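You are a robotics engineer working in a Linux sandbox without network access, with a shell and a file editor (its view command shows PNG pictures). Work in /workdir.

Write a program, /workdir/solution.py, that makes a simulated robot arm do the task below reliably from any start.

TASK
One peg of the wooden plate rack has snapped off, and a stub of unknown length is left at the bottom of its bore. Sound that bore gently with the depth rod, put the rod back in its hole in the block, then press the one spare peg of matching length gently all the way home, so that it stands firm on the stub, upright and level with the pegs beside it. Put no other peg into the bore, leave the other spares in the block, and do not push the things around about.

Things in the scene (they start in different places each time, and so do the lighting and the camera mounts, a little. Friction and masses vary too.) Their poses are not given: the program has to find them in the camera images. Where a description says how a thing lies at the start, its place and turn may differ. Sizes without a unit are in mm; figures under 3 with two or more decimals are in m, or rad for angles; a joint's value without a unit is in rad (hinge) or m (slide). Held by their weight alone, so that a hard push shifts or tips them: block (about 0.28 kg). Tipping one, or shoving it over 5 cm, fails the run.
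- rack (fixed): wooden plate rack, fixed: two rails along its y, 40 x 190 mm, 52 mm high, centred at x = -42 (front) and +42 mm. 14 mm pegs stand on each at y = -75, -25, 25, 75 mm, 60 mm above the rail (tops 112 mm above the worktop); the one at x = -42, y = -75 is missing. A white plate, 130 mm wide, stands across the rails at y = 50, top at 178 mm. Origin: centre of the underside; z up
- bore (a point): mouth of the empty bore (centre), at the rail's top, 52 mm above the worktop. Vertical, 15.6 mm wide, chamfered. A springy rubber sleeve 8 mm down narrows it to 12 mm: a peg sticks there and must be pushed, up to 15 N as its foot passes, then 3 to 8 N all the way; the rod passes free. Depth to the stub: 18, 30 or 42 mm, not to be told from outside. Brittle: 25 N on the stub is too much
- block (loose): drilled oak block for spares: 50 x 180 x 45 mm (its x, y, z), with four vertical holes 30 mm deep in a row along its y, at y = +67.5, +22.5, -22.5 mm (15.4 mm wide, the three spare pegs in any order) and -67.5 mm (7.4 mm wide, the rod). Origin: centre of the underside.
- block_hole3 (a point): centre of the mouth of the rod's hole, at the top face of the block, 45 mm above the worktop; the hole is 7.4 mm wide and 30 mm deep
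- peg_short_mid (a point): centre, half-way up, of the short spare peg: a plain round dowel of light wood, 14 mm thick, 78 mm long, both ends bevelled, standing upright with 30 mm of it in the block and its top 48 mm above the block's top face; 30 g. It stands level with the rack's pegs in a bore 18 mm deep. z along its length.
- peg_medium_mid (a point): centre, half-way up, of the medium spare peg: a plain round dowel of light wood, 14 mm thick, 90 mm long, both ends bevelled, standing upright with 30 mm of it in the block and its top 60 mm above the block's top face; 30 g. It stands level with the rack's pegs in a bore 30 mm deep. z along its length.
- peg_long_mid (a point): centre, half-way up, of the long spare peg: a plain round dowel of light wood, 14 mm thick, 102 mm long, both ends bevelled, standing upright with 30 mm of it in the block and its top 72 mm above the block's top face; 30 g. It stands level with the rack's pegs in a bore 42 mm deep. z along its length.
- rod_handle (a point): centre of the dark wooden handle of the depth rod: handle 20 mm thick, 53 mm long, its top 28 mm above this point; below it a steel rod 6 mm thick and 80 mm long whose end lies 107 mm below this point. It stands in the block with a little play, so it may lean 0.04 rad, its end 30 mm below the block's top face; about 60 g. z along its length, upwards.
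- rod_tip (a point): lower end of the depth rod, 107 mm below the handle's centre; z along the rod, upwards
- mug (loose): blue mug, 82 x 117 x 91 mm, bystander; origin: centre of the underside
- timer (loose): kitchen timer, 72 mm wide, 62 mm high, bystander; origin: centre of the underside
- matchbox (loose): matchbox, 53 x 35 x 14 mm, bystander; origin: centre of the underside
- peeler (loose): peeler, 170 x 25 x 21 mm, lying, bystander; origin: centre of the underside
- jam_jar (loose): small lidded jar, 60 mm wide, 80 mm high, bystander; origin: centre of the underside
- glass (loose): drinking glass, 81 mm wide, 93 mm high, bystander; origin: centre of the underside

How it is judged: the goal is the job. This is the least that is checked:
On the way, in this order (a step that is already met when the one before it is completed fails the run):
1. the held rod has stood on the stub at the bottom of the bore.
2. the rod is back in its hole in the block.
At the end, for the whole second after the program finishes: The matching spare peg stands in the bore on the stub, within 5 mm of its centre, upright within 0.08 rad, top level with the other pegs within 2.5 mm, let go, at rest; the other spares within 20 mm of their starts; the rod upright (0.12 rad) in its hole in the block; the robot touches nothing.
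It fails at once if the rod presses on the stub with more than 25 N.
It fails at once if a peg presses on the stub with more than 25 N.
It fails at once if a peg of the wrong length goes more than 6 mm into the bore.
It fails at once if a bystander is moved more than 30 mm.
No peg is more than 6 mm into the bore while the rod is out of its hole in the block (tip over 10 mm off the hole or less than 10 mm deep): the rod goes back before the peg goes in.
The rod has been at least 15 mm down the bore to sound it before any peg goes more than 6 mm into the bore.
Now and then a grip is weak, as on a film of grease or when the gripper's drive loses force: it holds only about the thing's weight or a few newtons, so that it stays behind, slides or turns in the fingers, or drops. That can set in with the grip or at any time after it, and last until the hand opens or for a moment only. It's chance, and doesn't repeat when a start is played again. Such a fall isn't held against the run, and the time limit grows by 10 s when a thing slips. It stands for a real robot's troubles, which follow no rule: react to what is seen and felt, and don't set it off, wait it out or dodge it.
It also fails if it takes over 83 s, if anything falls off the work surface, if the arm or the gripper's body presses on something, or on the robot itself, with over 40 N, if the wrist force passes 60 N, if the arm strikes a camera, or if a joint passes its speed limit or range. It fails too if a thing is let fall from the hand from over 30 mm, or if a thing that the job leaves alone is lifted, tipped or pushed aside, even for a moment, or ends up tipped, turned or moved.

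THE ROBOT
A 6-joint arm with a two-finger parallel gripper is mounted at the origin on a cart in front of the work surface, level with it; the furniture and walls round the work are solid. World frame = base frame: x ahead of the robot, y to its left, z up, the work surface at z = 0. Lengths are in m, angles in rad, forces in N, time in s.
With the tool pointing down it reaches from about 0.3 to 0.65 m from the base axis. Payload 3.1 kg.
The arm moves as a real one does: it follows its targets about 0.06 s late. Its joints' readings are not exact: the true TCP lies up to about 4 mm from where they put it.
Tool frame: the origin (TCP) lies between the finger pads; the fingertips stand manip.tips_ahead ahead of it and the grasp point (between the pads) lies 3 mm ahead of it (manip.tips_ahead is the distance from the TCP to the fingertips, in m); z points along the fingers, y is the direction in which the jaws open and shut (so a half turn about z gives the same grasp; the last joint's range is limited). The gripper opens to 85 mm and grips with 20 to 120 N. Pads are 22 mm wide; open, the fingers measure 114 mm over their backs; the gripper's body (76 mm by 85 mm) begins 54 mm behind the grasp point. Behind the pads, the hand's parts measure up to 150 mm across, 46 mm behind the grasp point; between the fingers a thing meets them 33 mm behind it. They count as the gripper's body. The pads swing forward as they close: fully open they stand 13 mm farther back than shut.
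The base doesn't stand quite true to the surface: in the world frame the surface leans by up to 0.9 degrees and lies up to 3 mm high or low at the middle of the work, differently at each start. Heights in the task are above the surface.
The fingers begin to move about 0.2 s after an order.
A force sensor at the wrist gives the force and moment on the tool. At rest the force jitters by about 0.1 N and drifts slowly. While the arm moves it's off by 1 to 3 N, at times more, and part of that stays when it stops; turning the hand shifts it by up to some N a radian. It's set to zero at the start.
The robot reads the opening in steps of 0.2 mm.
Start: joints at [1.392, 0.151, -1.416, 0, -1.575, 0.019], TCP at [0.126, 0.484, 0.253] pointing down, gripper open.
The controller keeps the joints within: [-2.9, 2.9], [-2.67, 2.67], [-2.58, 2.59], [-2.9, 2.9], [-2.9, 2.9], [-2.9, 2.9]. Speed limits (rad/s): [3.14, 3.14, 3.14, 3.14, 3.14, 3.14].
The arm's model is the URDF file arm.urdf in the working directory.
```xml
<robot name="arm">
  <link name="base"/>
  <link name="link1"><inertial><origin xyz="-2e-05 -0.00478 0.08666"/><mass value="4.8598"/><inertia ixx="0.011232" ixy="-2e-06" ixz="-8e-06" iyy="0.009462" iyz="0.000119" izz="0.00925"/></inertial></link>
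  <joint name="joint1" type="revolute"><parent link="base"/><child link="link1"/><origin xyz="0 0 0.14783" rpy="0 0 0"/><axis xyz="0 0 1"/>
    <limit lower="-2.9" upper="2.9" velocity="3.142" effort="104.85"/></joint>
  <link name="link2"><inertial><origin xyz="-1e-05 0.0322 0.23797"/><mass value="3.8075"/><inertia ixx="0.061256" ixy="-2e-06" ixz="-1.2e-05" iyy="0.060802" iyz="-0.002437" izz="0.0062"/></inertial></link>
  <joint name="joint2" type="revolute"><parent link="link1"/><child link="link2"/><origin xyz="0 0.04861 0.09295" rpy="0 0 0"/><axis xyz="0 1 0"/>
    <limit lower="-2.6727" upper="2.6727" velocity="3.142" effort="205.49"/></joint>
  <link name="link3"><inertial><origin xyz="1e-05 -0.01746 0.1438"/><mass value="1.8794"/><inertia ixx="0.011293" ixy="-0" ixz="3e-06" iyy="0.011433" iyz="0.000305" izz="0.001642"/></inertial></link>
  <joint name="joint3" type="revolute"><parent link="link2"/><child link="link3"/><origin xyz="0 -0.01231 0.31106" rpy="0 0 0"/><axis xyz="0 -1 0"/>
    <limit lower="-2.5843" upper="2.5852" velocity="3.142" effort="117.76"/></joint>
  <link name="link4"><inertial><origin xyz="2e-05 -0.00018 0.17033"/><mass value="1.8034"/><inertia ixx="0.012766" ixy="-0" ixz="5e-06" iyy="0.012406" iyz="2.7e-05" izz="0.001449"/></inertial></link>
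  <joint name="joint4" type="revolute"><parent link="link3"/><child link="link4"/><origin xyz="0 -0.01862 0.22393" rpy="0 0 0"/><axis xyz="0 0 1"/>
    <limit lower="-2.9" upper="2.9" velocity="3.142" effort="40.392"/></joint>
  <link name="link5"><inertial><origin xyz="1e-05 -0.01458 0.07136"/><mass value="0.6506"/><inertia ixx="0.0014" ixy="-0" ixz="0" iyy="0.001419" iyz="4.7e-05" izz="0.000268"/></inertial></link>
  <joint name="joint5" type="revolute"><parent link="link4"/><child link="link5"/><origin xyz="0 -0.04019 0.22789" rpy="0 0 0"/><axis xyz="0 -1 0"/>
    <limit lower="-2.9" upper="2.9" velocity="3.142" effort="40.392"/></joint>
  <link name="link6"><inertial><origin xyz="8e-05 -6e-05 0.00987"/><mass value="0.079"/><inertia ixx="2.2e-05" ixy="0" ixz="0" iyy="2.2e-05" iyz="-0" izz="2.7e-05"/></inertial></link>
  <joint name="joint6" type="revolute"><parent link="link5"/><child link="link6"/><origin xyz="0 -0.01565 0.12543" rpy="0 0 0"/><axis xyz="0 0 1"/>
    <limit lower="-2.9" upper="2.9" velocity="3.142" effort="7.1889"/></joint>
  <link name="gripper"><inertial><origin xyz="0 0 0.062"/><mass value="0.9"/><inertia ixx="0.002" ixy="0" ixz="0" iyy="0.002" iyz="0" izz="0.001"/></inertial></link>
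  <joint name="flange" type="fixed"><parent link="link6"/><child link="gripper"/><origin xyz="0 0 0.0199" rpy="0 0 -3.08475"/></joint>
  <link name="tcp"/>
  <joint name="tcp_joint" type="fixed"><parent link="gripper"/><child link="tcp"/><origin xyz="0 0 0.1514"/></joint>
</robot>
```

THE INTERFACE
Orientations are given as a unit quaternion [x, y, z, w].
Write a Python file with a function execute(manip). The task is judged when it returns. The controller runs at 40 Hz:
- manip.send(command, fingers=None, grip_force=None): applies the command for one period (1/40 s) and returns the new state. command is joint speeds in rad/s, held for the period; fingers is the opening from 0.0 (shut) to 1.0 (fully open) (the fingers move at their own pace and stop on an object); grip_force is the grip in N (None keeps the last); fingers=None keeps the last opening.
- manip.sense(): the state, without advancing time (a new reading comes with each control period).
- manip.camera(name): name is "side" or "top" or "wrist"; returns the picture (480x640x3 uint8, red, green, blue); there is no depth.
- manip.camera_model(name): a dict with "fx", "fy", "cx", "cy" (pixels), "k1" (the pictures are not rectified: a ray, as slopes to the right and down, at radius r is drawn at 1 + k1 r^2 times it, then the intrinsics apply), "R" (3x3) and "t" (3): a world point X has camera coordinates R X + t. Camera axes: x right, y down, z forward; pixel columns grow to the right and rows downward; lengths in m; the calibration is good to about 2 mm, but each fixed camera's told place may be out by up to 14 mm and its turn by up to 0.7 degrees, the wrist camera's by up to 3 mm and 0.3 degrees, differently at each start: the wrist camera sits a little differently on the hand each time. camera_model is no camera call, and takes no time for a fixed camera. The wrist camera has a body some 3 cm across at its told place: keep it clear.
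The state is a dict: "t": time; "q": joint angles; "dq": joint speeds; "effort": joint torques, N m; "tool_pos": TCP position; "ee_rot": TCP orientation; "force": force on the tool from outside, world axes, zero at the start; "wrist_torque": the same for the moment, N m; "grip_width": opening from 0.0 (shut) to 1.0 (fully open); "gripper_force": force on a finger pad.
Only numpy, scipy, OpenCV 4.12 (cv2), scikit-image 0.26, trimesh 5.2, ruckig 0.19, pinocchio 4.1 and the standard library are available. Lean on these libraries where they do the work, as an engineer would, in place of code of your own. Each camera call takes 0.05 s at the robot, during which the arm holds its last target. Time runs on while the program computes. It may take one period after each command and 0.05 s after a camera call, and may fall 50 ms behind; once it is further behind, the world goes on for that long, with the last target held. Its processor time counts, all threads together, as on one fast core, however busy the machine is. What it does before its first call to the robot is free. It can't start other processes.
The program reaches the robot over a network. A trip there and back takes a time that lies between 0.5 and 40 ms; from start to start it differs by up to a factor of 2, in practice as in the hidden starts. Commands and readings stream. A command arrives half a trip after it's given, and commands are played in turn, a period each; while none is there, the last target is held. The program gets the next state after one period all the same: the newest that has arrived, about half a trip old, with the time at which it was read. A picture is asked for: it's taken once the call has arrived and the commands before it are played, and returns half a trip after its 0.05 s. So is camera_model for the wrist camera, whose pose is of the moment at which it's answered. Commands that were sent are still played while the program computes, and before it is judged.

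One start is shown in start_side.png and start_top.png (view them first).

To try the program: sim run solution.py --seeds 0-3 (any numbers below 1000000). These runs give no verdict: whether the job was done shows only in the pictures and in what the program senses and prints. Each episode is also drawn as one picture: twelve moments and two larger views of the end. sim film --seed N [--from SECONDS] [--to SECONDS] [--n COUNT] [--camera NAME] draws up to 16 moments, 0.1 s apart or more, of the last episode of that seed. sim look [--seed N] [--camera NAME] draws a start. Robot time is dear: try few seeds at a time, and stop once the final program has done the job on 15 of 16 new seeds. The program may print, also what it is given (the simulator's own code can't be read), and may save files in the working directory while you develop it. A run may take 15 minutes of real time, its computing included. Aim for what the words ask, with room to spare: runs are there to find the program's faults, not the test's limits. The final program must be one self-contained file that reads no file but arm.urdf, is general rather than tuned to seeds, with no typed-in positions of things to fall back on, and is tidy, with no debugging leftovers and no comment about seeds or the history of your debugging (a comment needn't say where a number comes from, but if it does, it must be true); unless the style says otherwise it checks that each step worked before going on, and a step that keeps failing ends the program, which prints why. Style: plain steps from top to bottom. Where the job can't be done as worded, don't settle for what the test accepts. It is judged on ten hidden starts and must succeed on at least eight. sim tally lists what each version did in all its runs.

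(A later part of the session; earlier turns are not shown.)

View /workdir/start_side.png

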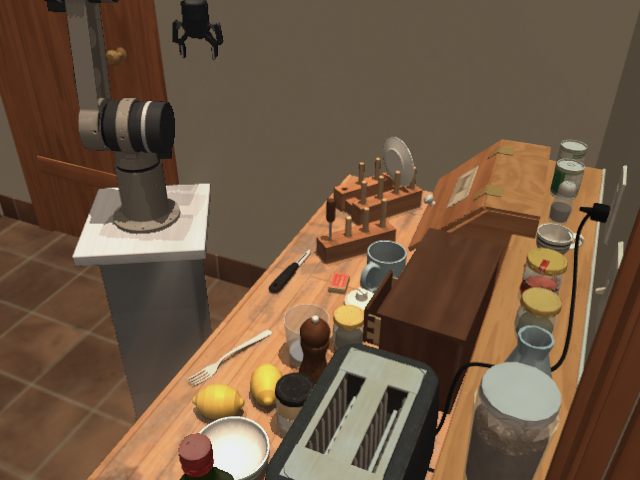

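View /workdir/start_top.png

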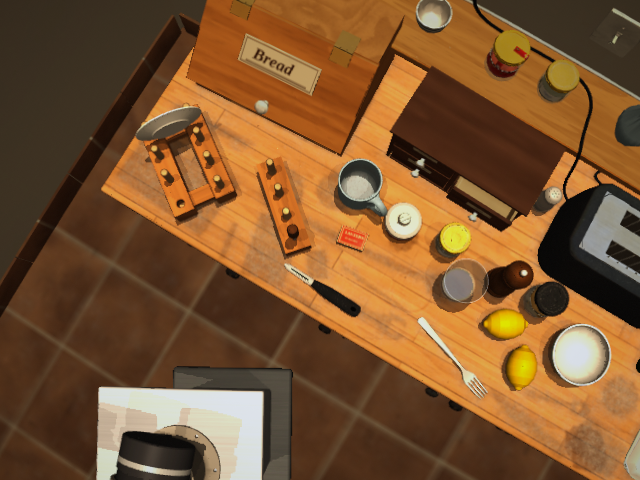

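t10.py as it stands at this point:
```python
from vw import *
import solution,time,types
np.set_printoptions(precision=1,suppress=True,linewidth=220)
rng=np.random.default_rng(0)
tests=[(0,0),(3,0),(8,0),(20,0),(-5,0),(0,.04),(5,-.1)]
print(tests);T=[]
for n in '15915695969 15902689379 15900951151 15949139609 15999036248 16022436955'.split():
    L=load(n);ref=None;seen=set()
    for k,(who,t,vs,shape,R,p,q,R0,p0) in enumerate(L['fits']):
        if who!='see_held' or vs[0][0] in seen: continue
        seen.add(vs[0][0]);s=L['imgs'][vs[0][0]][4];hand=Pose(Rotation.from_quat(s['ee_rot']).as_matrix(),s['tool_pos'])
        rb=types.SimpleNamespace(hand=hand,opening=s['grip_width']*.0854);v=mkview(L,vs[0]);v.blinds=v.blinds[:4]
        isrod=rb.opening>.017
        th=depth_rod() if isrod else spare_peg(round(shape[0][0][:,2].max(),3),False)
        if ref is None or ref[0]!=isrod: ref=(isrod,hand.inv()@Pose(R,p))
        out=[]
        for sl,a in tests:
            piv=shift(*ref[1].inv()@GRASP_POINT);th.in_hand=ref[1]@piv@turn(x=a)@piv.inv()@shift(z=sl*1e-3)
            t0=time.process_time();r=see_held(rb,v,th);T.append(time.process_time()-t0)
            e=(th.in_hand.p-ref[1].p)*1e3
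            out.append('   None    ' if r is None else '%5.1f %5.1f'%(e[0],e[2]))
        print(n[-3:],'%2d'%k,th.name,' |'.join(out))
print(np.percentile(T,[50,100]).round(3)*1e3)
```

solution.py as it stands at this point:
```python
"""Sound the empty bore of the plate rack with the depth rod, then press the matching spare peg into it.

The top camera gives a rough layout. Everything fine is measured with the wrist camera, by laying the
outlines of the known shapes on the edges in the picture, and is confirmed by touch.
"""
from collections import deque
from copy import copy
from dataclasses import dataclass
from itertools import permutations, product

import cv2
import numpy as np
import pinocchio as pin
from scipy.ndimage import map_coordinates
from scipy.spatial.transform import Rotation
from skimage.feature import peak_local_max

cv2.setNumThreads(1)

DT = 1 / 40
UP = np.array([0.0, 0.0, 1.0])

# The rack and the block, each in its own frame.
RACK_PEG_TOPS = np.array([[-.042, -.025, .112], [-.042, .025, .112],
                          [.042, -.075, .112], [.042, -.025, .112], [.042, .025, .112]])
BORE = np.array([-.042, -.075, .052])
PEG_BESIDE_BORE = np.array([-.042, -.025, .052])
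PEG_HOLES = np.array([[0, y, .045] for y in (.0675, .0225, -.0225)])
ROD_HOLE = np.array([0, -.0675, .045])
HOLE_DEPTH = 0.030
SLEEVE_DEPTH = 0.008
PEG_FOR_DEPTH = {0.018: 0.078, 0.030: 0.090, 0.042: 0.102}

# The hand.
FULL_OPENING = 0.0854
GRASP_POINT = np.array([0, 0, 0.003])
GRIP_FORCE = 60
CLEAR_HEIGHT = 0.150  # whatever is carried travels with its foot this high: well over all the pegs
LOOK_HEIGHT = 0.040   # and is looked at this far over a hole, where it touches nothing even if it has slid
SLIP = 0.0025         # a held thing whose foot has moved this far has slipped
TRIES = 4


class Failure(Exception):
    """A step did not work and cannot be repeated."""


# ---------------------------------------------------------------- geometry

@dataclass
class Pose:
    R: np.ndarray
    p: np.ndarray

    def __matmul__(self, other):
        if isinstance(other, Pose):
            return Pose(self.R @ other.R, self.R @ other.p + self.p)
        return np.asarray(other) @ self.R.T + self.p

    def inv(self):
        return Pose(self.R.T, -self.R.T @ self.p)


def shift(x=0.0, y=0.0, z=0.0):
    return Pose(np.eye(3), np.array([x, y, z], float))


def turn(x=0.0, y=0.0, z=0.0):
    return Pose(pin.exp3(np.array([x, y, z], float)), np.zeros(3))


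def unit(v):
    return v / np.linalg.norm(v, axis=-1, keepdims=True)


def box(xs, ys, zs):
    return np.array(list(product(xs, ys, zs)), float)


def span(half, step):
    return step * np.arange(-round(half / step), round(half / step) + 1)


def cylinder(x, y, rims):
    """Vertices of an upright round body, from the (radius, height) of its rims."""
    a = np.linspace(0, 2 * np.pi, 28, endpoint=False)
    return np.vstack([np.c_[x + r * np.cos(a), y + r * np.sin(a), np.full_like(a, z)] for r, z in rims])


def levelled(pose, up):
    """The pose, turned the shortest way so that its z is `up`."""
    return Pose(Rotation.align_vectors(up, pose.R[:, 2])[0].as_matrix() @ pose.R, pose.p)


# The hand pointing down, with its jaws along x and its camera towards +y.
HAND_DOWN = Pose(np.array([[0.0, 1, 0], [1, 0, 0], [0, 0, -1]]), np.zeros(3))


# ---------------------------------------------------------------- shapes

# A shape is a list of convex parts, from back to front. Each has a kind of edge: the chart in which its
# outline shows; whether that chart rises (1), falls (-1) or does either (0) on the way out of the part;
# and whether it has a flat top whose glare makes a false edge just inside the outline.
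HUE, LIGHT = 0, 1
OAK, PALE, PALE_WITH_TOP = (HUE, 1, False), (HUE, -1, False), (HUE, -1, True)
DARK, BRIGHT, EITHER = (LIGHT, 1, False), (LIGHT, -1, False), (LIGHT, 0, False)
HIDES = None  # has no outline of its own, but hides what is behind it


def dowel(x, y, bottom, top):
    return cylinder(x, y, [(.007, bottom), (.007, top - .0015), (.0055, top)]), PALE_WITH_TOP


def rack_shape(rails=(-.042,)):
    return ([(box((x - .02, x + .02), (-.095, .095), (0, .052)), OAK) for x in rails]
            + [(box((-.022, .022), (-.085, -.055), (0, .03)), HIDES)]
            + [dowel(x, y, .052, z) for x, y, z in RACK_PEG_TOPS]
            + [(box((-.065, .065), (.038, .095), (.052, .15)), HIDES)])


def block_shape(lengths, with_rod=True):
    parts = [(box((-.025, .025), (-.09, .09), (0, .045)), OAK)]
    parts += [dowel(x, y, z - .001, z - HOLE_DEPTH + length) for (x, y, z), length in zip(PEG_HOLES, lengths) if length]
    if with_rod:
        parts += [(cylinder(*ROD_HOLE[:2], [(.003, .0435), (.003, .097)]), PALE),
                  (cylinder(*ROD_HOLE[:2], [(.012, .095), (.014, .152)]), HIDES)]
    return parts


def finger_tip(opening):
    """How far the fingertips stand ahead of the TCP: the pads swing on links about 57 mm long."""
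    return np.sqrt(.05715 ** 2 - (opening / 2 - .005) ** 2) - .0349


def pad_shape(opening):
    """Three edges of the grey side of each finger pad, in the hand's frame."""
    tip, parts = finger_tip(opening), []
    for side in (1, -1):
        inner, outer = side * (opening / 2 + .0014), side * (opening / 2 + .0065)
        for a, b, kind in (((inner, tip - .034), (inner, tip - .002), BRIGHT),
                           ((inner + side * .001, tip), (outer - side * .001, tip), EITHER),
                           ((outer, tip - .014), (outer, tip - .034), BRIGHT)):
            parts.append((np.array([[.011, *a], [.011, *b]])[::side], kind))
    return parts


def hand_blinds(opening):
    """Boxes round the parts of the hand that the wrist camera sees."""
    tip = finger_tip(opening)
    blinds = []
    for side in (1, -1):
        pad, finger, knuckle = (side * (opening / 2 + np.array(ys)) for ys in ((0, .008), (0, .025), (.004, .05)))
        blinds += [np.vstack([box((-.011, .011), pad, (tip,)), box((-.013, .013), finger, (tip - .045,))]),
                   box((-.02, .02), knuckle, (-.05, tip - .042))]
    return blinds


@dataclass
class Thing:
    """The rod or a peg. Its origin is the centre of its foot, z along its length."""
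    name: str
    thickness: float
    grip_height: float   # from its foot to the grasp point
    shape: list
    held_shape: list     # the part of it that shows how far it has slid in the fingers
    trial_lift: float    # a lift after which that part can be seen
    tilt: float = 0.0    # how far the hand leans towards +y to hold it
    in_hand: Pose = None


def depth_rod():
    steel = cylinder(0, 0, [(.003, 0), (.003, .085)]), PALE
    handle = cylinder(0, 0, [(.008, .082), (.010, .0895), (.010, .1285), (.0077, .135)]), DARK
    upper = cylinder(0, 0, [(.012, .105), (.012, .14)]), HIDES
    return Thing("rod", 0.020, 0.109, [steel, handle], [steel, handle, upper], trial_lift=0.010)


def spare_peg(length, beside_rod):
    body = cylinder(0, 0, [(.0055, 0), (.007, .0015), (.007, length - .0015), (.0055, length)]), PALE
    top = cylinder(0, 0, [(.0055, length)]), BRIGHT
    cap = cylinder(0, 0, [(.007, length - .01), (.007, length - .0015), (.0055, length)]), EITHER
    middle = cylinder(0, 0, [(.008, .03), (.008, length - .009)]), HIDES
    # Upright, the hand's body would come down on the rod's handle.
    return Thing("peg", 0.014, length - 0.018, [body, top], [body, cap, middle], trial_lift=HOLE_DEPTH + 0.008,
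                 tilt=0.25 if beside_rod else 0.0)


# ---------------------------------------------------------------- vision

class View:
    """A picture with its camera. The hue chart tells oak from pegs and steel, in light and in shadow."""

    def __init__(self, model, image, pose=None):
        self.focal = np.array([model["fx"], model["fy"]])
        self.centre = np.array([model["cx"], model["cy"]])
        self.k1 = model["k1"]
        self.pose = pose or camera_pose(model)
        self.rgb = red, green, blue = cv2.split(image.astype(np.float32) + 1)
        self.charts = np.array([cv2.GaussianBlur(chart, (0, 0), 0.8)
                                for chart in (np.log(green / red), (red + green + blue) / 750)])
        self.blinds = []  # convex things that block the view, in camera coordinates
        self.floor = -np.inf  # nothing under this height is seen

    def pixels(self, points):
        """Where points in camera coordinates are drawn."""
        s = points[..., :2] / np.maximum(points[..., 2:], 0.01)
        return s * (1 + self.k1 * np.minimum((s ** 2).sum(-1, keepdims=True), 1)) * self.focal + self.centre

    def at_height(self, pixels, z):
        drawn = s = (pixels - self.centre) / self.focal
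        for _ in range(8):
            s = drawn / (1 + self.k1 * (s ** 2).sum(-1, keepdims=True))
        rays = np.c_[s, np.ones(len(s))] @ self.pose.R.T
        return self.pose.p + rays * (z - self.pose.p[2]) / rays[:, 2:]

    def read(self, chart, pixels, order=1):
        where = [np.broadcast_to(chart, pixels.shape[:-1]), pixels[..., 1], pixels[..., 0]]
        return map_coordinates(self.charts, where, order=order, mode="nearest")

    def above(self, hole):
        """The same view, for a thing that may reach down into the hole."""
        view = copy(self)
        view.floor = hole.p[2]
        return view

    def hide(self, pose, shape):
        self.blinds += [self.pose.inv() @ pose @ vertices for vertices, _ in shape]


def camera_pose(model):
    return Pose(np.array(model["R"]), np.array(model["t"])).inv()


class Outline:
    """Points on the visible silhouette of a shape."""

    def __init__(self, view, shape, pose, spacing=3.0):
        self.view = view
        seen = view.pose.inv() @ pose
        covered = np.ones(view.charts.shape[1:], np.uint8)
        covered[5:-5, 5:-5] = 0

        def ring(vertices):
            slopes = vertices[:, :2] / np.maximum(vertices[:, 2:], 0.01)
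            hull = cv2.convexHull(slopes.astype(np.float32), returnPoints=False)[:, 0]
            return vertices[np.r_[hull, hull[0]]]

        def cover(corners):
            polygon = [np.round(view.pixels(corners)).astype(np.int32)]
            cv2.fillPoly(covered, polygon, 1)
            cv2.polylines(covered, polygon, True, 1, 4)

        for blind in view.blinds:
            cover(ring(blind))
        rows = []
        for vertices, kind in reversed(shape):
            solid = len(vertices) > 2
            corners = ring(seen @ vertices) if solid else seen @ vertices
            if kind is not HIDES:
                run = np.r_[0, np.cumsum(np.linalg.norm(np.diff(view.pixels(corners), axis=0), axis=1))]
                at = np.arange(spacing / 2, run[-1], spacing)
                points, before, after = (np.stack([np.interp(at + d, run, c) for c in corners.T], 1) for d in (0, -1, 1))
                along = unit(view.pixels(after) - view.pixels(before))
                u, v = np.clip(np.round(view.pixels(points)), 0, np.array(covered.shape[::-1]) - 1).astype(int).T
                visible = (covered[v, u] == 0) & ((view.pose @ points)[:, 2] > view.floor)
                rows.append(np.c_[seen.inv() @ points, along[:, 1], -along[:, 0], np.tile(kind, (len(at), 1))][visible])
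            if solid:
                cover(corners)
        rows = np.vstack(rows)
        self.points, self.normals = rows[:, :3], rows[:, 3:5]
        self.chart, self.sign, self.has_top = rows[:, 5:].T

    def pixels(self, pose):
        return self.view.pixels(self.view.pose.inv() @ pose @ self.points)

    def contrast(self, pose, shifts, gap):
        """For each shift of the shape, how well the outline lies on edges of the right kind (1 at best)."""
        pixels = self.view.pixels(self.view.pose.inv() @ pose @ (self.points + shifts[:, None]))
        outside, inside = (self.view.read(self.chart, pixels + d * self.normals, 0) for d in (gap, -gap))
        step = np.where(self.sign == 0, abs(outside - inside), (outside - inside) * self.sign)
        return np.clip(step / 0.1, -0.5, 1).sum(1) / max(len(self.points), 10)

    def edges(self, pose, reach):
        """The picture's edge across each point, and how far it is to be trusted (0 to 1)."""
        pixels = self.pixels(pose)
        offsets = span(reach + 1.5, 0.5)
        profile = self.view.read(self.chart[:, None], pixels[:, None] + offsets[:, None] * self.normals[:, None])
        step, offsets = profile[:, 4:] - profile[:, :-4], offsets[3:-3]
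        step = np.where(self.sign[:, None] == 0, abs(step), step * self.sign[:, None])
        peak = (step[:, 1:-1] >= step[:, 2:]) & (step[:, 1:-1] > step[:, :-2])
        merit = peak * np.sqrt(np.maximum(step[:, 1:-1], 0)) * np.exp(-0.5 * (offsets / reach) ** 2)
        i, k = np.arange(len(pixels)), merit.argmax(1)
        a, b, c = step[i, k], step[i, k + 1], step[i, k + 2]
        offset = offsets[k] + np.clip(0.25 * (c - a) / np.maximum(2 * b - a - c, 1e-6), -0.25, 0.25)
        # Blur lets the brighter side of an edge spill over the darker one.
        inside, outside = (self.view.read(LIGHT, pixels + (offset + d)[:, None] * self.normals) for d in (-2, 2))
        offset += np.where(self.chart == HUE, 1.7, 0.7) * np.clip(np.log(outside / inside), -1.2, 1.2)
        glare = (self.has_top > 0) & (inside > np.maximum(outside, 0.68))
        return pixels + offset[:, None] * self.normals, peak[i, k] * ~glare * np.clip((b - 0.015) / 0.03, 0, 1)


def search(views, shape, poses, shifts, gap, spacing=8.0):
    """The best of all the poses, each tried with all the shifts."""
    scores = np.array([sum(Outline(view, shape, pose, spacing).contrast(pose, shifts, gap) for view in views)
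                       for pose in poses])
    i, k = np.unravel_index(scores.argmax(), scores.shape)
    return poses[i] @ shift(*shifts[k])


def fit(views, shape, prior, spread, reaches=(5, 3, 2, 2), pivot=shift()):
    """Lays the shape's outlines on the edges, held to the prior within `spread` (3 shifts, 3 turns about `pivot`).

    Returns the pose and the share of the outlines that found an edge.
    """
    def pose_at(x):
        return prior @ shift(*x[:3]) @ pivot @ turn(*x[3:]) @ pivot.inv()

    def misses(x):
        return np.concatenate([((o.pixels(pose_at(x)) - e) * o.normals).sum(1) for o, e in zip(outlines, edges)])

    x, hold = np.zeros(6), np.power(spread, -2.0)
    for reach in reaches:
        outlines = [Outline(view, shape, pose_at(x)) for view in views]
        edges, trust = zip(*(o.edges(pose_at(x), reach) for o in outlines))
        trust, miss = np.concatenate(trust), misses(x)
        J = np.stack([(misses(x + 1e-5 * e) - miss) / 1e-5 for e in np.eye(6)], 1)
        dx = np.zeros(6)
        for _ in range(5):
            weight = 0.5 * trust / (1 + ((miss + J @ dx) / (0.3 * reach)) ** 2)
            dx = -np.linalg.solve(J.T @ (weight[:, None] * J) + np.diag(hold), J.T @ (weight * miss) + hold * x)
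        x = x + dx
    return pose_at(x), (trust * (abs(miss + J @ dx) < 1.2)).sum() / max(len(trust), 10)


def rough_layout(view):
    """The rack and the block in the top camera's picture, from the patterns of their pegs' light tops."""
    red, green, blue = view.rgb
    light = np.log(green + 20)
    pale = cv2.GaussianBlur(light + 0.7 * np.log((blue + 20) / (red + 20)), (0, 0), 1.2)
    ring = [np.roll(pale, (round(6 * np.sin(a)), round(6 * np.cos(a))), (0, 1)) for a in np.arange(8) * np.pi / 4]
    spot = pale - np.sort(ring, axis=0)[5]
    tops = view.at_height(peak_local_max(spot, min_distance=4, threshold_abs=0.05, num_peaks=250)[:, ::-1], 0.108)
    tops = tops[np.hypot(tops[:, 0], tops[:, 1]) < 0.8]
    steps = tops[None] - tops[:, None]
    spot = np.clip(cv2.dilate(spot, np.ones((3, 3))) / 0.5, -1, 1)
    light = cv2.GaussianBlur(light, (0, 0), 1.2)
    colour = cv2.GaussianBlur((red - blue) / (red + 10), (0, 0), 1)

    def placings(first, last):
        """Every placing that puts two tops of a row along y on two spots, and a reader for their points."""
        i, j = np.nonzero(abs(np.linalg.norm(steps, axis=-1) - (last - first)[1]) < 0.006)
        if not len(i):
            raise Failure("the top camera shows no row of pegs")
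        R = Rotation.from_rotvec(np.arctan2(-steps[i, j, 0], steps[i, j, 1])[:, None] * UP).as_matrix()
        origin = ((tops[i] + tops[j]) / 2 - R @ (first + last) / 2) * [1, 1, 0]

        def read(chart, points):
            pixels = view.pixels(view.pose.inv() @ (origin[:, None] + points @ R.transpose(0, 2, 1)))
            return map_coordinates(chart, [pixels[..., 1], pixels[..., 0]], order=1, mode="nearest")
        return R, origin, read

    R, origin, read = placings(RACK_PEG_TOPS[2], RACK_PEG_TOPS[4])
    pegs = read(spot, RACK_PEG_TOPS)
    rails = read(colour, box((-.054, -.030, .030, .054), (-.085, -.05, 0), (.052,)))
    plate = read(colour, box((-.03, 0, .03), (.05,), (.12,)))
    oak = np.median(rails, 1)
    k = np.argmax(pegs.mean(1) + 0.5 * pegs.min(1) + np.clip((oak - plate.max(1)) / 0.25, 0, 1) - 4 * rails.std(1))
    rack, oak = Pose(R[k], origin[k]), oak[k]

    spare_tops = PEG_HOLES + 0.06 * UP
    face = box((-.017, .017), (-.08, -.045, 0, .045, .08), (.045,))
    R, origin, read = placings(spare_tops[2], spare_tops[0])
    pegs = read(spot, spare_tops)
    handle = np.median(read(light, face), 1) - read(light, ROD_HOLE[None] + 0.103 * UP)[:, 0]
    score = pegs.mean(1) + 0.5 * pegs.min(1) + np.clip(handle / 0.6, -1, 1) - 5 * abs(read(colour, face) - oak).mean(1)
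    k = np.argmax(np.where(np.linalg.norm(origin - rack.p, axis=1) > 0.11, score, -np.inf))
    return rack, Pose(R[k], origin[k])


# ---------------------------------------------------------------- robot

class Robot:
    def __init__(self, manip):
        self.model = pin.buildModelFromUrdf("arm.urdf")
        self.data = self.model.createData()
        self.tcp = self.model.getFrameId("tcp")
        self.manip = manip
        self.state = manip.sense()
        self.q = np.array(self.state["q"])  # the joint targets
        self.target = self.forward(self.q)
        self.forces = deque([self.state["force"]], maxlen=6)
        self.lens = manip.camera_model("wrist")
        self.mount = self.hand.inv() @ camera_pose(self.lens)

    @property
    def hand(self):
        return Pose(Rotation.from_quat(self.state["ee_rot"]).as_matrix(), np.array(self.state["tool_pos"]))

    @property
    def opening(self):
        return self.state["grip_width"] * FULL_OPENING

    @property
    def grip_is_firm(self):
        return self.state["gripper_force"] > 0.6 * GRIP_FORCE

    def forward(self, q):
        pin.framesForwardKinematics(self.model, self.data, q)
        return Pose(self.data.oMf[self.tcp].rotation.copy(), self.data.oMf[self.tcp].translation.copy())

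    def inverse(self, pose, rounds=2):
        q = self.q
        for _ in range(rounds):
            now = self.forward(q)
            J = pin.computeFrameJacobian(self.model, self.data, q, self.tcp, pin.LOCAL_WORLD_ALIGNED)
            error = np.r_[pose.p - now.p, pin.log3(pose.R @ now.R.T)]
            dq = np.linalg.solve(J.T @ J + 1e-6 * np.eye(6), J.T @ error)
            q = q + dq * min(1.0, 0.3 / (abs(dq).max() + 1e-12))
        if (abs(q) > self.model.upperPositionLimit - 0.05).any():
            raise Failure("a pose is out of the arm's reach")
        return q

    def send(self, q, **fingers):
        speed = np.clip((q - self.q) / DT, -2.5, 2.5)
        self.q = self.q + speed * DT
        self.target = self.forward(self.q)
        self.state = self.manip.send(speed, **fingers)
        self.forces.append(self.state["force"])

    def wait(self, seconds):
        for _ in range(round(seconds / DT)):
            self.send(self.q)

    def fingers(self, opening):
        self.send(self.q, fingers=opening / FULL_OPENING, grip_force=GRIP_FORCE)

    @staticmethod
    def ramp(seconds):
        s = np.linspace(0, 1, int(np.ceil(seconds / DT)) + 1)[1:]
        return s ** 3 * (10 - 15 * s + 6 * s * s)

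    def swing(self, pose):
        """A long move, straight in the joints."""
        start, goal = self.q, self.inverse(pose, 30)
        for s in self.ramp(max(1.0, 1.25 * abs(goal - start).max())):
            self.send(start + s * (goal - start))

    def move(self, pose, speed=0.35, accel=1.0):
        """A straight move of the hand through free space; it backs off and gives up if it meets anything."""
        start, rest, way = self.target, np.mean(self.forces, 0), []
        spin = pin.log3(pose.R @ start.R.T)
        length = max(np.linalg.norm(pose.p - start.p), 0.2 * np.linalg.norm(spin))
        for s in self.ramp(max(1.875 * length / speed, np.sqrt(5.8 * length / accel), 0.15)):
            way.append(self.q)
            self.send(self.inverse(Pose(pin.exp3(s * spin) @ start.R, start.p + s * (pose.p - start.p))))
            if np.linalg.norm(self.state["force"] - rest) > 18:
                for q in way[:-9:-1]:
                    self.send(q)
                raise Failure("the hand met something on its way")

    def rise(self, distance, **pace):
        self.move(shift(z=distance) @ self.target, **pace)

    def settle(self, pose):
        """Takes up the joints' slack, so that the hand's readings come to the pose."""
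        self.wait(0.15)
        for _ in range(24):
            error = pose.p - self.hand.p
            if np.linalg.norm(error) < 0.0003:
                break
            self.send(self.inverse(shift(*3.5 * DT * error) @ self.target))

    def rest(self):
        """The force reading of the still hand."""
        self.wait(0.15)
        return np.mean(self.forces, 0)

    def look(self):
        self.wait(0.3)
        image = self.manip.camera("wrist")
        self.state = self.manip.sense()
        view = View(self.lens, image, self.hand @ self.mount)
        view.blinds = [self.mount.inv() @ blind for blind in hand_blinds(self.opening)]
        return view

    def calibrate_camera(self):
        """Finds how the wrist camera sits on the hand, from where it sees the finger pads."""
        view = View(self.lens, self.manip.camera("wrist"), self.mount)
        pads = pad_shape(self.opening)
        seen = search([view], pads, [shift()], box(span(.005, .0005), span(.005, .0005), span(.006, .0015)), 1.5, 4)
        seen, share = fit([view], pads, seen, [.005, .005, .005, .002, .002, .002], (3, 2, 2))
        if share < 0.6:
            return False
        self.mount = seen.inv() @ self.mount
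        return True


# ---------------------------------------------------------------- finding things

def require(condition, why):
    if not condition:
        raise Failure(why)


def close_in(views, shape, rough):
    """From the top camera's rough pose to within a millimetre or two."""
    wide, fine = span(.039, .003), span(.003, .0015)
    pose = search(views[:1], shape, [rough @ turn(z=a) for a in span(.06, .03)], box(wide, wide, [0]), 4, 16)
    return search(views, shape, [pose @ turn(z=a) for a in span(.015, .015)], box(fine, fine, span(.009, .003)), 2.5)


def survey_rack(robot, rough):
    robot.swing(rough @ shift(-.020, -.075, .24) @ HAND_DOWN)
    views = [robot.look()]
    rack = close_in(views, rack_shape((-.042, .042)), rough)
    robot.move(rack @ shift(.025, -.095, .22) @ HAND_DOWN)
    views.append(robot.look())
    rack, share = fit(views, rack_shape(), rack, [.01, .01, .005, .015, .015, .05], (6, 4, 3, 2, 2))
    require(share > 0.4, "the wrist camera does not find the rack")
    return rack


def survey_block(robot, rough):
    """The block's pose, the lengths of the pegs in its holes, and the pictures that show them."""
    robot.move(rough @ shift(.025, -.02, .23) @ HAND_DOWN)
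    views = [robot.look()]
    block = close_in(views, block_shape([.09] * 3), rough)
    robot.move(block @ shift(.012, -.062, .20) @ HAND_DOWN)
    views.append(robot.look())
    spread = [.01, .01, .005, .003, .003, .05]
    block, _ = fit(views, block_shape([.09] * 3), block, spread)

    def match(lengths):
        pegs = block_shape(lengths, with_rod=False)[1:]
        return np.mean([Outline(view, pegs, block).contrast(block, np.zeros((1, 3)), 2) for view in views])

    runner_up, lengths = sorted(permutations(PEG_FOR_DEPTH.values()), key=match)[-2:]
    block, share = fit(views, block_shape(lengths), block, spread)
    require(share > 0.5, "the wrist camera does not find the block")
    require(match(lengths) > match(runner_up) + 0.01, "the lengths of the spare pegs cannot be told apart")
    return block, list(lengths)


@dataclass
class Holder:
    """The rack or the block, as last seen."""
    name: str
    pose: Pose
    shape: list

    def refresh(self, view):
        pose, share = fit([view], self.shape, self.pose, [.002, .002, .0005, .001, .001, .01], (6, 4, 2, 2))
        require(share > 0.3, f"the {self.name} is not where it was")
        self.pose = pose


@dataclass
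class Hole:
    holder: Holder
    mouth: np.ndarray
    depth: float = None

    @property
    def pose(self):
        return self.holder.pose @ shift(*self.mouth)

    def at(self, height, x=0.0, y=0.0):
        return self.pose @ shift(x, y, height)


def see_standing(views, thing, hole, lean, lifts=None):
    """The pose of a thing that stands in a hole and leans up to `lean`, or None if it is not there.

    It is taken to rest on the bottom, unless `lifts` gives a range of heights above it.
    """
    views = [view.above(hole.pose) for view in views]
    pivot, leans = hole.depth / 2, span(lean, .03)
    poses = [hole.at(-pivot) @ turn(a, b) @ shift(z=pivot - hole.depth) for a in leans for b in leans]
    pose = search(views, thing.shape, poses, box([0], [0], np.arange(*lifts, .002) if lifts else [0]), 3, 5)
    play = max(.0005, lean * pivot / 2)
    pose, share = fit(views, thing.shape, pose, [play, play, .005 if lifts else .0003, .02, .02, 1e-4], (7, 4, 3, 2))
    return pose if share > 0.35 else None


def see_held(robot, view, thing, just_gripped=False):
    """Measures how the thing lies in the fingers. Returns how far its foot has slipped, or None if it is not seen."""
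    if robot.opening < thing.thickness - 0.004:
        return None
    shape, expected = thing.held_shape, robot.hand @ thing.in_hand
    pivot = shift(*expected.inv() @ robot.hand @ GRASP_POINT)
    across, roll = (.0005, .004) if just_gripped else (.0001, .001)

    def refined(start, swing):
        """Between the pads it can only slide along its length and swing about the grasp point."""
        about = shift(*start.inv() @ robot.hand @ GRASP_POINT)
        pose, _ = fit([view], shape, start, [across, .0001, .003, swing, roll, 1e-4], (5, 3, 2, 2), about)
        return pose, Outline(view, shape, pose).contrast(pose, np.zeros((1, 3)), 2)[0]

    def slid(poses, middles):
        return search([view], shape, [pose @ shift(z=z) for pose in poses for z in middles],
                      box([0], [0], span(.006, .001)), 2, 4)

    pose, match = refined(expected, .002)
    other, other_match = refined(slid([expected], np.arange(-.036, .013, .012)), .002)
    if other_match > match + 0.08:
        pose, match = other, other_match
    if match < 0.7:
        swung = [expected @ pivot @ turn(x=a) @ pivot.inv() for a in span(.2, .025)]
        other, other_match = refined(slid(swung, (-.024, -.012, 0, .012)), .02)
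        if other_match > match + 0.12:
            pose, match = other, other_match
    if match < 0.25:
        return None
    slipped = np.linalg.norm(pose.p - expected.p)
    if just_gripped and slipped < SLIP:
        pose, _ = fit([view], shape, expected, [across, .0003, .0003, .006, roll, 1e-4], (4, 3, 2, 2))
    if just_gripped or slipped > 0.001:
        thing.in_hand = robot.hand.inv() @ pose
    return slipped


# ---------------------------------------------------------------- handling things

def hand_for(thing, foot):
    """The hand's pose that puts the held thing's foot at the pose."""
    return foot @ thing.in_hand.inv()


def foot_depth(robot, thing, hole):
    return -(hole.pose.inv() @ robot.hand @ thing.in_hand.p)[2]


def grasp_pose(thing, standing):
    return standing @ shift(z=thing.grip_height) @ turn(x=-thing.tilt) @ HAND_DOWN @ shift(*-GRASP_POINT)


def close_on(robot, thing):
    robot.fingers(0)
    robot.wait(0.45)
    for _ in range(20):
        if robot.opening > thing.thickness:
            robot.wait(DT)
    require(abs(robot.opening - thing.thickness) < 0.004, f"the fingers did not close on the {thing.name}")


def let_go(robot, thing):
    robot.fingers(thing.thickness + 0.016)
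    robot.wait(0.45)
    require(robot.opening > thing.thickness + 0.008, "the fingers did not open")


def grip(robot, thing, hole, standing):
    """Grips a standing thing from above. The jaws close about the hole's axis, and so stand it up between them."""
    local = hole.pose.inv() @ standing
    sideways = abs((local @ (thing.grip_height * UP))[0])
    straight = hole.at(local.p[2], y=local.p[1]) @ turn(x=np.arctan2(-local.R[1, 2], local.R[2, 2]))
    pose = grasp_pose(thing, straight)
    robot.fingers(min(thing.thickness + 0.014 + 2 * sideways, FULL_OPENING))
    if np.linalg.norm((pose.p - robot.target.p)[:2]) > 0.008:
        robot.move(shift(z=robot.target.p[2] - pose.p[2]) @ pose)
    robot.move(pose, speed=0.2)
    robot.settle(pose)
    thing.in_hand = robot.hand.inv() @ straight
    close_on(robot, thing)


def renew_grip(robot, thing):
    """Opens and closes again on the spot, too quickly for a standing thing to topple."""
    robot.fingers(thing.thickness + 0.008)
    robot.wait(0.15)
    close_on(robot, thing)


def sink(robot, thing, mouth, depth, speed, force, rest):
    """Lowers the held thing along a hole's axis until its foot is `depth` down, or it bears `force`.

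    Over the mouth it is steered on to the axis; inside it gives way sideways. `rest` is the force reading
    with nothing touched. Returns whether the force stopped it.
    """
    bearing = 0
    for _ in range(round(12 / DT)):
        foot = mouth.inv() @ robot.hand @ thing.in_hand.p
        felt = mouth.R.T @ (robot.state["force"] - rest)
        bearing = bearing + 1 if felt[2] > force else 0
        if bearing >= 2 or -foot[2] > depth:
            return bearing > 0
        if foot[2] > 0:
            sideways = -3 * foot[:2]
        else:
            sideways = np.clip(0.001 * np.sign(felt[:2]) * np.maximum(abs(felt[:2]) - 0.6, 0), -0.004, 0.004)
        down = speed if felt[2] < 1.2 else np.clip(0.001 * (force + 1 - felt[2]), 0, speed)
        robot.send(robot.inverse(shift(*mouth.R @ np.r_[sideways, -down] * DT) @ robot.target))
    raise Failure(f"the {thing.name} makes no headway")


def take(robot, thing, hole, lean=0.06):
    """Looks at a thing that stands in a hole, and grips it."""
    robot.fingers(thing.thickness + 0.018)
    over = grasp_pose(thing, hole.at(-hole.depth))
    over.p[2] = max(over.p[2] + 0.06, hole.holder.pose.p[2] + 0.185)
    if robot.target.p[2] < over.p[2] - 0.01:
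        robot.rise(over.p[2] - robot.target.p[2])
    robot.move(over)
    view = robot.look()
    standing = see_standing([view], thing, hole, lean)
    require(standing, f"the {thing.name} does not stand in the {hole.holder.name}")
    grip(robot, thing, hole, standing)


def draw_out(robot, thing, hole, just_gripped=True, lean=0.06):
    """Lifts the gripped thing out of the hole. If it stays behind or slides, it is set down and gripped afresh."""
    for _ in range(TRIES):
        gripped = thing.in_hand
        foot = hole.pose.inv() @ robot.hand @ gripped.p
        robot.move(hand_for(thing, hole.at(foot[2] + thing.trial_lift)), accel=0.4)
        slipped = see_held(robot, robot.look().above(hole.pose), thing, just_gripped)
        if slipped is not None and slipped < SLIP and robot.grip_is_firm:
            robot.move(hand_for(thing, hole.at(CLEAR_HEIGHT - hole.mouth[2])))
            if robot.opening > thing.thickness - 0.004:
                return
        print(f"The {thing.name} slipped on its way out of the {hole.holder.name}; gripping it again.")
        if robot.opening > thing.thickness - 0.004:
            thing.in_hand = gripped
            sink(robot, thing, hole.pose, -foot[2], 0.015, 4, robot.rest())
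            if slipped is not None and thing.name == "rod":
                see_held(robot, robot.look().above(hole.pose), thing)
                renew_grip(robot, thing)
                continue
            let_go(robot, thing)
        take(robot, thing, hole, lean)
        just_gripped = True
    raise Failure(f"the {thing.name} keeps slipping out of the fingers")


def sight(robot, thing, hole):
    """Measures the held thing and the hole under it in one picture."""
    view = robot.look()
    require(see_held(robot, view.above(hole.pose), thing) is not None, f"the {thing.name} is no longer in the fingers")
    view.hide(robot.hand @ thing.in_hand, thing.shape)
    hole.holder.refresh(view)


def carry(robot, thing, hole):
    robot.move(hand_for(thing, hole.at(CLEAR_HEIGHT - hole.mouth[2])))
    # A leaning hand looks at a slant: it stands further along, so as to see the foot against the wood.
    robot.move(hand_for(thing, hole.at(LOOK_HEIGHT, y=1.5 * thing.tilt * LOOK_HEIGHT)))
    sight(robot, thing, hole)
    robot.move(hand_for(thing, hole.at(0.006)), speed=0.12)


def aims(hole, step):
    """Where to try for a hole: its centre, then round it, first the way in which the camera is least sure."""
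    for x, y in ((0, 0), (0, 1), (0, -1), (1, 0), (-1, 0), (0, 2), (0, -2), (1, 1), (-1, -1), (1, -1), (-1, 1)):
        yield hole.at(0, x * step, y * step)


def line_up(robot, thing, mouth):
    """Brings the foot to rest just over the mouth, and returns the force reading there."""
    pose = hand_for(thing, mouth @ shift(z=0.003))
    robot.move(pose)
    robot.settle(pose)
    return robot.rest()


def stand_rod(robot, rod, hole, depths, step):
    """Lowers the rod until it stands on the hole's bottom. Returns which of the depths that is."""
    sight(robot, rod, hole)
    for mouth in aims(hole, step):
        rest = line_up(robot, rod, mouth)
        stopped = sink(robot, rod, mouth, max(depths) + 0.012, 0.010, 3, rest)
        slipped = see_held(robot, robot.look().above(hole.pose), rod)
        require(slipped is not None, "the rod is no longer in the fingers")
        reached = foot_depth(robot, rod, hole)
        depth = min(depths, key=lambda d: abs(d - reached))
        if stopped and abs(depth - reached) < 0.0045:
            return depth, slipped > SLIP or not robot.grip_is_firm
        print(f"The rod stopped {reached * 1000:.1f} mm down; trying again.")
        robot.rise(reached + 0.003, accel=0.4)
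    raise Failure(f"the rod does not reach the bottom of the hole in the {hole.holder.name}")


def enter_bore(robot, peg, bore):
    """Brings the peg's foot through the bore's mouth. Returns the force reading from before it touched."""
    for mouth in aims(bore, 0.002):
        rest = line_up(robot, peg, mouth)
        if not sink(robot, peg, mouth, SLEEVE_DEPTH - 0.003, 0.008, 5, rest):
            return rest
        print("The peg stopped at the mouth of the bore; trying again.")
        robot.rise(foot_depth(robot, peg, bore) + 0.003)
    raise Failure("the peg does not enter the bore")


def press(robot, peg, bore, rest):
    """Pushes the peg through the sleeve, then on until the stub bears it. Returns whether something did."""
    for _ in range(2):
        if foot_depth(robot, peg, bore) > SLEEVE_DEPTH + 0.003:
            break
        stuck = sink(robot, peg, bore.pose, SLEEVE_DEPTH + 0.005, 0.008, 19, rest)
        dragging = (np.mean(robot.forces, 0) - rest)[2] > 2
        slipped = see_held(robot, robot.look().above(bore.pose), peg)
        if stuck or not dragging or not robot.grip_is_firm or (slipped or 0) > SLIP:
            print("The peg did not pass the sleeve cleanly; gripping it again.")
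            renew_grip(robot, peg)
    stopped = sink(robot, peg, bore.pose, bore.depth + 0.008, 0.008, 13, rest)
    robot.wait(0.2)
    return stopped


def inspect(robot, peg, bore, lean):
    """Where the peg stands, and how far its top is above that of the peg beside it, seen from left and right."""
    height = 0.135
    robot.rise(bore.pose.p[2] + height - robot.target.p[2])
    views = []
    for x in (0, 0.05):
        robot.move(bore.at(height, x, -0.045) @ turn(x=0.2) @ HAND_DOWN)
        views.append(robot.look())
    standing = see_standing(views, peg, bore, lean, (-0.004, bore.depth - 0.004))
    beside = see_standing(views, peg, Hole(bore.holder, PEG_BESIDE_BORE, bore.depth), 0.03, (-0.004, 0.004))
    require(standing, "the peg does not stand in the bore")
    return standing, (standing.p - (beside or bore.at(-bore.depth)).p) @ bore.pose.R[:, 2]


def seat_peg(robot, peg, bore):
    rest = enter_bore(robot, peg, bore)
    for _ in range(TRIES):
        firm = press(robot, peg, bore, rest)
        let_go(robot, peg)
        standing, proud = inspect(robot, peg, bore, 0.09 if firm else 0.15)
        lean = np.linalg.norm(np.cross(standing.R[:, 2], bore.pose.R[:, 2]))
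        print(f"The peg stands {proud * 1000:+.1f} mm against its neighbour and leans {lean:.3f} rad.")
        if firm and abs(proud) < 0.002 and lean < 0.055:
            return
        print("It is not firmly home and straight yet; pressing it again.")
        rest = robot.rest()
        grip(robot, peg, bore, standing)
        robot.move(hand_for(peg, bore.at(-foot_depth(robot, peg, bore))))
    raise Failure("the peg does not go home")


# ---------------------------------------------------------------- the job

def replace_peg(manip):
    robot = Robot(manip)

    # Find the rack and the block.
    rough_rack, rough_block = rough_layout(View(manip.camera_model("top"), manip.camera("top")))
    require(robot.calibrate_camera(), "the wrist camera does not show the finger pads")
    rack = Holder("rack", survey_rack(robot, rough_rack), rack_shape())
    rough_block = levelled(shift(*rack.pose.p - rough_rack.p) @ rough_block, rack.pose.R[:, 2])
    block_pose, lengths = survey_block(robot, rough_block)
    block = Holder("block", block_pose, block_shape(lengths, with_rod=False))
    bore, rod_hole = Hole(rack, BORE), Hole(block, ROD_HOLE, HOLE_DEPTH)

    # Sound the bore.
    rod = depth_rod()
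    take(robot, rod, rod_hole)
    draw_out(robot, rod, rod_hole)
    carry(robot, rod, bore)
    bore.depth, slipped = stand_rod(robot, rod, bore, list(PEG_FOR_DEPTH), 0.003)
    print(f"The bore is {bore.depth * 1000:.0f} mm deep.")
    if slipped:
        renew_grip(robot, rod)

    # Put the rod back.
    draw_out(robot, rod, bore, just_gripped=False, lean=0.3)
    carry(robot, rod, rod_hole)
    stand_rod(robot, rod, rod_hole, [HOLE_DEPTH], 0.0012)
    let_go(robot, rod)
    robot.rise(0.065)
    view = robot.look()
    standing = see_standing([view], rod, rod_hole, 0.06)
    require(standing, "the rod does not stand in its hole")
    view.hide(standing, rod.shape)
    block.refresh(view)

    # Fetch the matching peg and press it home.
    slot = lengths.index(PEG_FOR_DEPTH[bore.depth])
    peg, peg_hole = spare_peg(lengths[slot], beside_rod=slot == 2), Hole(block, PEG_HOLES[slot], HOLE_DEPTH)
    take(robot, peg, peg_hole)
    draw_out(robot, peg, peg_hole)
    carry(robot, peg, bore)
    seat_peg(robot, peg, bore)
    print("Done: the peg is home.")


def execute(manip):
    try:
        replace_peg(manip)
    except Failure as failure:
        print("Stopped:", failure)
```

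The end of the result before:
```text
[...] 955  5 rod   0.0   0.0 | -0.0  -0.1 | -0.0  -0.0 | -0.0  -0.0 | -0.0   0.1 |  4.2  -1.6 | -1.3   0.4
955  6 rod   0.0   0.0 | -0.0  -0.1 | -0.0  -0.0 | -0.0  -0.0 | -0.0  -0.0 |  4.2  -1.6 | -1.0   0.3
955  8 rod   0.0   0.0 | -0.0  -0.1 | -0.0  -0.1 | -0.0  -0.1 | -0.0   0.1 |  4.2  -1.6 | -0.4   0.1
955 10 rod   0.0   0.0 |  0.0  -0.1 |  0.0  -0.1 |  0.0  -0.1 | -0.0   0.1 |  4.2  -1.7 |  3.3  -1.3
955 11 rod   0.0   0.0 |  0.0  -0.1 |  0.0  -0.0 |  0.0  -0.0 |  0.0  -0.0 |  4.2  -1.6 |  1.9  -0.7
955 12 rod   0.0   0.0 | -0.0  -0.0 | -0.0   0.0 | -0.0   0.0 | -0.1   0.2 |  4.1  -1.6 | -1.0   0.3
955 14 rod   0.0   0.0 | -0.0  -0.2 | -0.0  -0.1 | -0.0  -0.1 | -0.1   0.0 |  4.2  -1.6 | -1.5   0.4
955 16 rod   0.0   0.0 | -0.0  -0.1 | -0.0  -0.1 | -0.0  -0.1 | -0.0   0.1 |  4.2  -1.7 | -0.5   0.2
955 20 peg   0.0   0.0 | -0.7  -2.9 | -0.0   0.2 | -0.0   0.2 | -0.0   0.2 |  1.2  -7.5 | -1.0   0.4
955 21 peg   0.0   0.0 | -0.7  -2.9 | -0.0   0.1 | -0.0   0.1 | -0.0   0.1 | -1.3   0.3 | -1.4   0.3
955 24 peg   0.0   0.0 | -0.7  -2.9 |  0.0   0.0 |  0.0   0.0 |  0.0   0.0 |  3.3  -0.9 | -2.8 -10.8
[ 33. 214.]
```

```bash
cd /workdir; python - <<'E'
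s=open('solution.py').read()
a=s.index("    def refined(start, swing):");b=s.index("    slipped = np.linalg.norm(pose.p - expected.p)")
s=s[:a]+'''    def refined(start, swing, doubt):
        """Between the pads it can only slide along its length and swing about the grasp point."""
        about = shift(*start.inv() @ robot.hand @ GRASP_POINT)
        pose, share = fit([view], shape, start, [across, .0001, .005, swing, roll, 1e-4], (4, 3, 2, 2), about)
        return (share + Outline(view, shape, pose).contrast(pose, np.zeros((1, 3)), 1.5)[0]) / 2 - doubt, pose

    def slid(poses, middles):
        return search([view], shape, [pose @ shift(z=z) for pose in poses for z in middles],
                      box([0], [0], span(.006, .00075)), 1.5, 4)

    # Either it has not moved, or it has slid, or it has swung as well: each has to be clearly better than the last.
    guesses = [refined(expected, .002, 0)]
    if guesses[0][0] < 0.93:
        guesses.append(refined(slid([expected], np.arange(-.036, .013, .012)), .002, 0.06))
    if max(match for match, _ in guesses) < 0.85:
        swung = [expected @ pivot @ turn(x=a) @ pivot.inv() for a in span(.16, .02)]
        guesses.append(refined(slid(swung, (-.024, -.012, 0, .012)), .03, 0.11))
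    match, pose = max(guesses, key=lambda guess: guess[0])
    if match < 0.25:
        return None
'''+s[b:]
open('solution.py','w').write(s)
E
python t10.py | awk 'NR==1 || /peg/ || NR%3==0 || /^\[/'
```

```text
[(0, 0), (3, 0), (8, 0), (20, 0), (-5, 0), (0, 0.04), (5, -0.1)]
969  6 rod   0.0   0.0 | -0.0   0.0 | -0.0  -0.0 | -0.0   0.0 | -0.0   0.0 | -0.9   0.3 | -0.9   0.3
969 11 rod   0.0   0.0 |  0.0  -0.1 |  0.0  -0.1 | -0.0  -0.1 | -0.0  -0.1 | -0.1  -0.1 | -0.2  -0.0
969 16 rod   0.0   0.0 | -0.0  -0.1 | -0.0  -0.1 | -0.0  -0.1 | -0.0  -0.1 | -0.5   0.1 | -0.5   0.1
969 20 peg   0.0   0.0 | -0.1  -0.0 | -0.1  -0.0 | -0.1  -0.0 | -0.1  -0.0 | -0.4   0.1 | -0.4   0.1
969 21 peg   0.0   0.0 | -0.1   0.0 | -0.1   0.0 | -0.1   0.0 |  1.2   4.8 |  1.1   5.6 | -0.3   0.1
969 23 peg   0.0   0.0 | -0.0  -0.0 | -0.0  -0.0 | -0.0  -0.0 | -0.0  -0.0 | -2.6  -9.1 | -0.1  -0.0
379  8 rod   0.0   0.0 | -0.0  -0.1 | -0.0  -0.1 | -0.0  -0.1 | -0.0  -0.1 | -0.4   0.1 | -0.1  -0.0
379 12 rod   0.0   0.0 | -0.0   0.0 | -0.0  -0.1 | -0.0   0.0 | -0.0   0.0 | -0.3   0.1 | -0.3   0.1
379 20 peg   0.0   0.0 |  0.0   0.1 |  0.0   0.1 |  0.0   0.1 |  0.0   0.1 |  0.1   0.1 |  0.1   0.1
379 21 peg   0.0   0.0 |  0.0   0.3 |  0.0   0.3 |  0.0   0.3 | -0.0   0.3 |  0.0   0.3 |  0.0   0.3
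379 23 peg   0.0   0.0 | -0.0   0.1 |  0.0 -10.3 |  0.0 -10.3 | -0.0   0.1 |  2.4  -0.1 | -1.1  -0.1
151  5 rod   0.0   0.0 | -0.0   0.0 | -0.0   0.0 | -0.0   0.1 | -0.0   0.1 | -0.0   0.0 | -0.0   0.0
151 10 rod   0.0   0.0 |  0.0  -0.2 |  0.0  -0.2 |  0.0  -0.2 |  0.0  -0.2 |  0.5  -0.4 |  0.5  -0.4
151 14 rod   0.0   0.0 | -0.0   0.0 | -0.0  -0.0 | -0.0   0.0 | -0.1   0.0 | -1.0   0.4 | -0.9   0.3
151 20 peg   0.0   0.0 | -0.0   0.2 | -0.0   0.2 | -0.0   0.2 | -0.0   0.2 | -0.2   0.1 | -0.2   0.1
151 21 peg   0.0   0.0 | -0.0   0.1 | -0.0   0.1 | -0.0   0.1 | -0.0   0.1 | -0.1   0.1 | -0.1   0.1
151 23 peg   0.0   0.0 | -0.0   0.1 | -0.0   0.1 | -0.0   0.1 | -0.0   0.1 |  0.1   0.2 | -0.4   0.1
609  6 rod   0.1   4.2 |  0.1   4.2 |  0.1   4.2 |  0.1   4.2 |  0.0   5.0 |  1.2   3.7 |  1.2   3.7
609 11 rod   0.1   4.2 |  0.1   4.2 |  0.1   4.2 |  0.1   4.2 |  0.0   5.0 |  4.4   2.2 |  0.8   3.8
609 16 rod   0.1   4.3 |  0.1   4.3 |  0.1   4.3 |  0.1   4.3 |  0.0   5.0 |  4.4   2.3 |  0.7   3.9
609 20 peg   0.0   0.0 | -0.0   0.0 | -0.0   0.0 | -0.0   0.0 | -0.0   0.1 | -0.1   0.0 | -0.1   0.0
609 22 peg   0.0   0.0 |  0.1  -0.3 |  0.1  -0.2 |  0.1  -0.2 |  0.1  -0.1 |  0.5  -0.2 |  0.5  -0.3
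609 23 peg   0.0   0.0 | -0.0  -0.4 | -0.0  -0.3 | -0.0  -0.3 | -0.0  -0.3 | -0.0  -0.3 | -0.0  -0.3
609 25 peg   0.0   0.0 |  0.0  -0.4 |  0.0  -4.6 |  0.0  -4.6 |  0.0  -0.4 | -0.1  -0.4 | -0.1  -0.4
248  6 rod   0.0   0.0 | -0.0  -0.1 | -0.0  -0.1 | -0.0  -0.0 | -0.0  -0.0 | -0.9   0.3 | -0.9   0.2
248 11 rod   0.0   0.0 |  0.0  -0.1 |  0.0  -0.1 |  0.0  -0.1 | -0.0  -0.0 |  0.1  -0.1 |  0.1  -0.1
248 16 rod   0.0   0.0 |  0.0  -0.1 |  0.0  -0.1 | -0.0  -0.0 | -0.0   0.0 | -0.1  -0.0 | -0.1   0.0
248 20 peg   0.0   0.0 | -0.1   0.1 | -0.1   0.1 | -0.1   0.1 | -0.1   0.1 | -0.5   0.0 | -0.5   0.0
248 21 peg   0.0   0.0 | -0.8  -0.0 | -0.8  -0.0 | -0.8  -0.0 | -0.8  -0.0 | -0.8  -0.0 | -0.8  -0.0
248 23 peg   0.0   0.0 |  0.0   0.1 |  2.7   0.6 |  2.7   0.6 |  0.0   0.1 |  0.8   0.3 |  0.1   0.2
955  8 rod   0.0   0.0 | -0.0  -0.1 | -0.0  -0.0 | -0.0  -0.0 | -0.0   0.0 | -0.9   0.2 | -0.6   0.1
955 12 rod   0.0   0.0 | -0.0   0.0 | -0.0   0.1 | -0.0   0.1 | -0.0   0.1 | -1.2   0.4 | -1.2   0.4
955 20 peg  -1.2   0.4 | -1.2   0.4 | -2.0  -7.8 | -1.2   0.4 | -1.2   0.4 | -1.2   0.4 | -1.2   0.4
955 21 peg  -1.4   0.3 | -0.7  -2.9 | -1.4   0.3 | -1.4   0.3 | -1.4   0.3 | -1.4   0.3 | -1.4   0.3
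955 24 peg   0.0   0.0 | -0.7  -2.9 |  0.0   0.0 |  0.0   0.0 |  0.0   0.0 |  0.1  -0.0 | -3.0 -11.4
[ 90. 208.]
```

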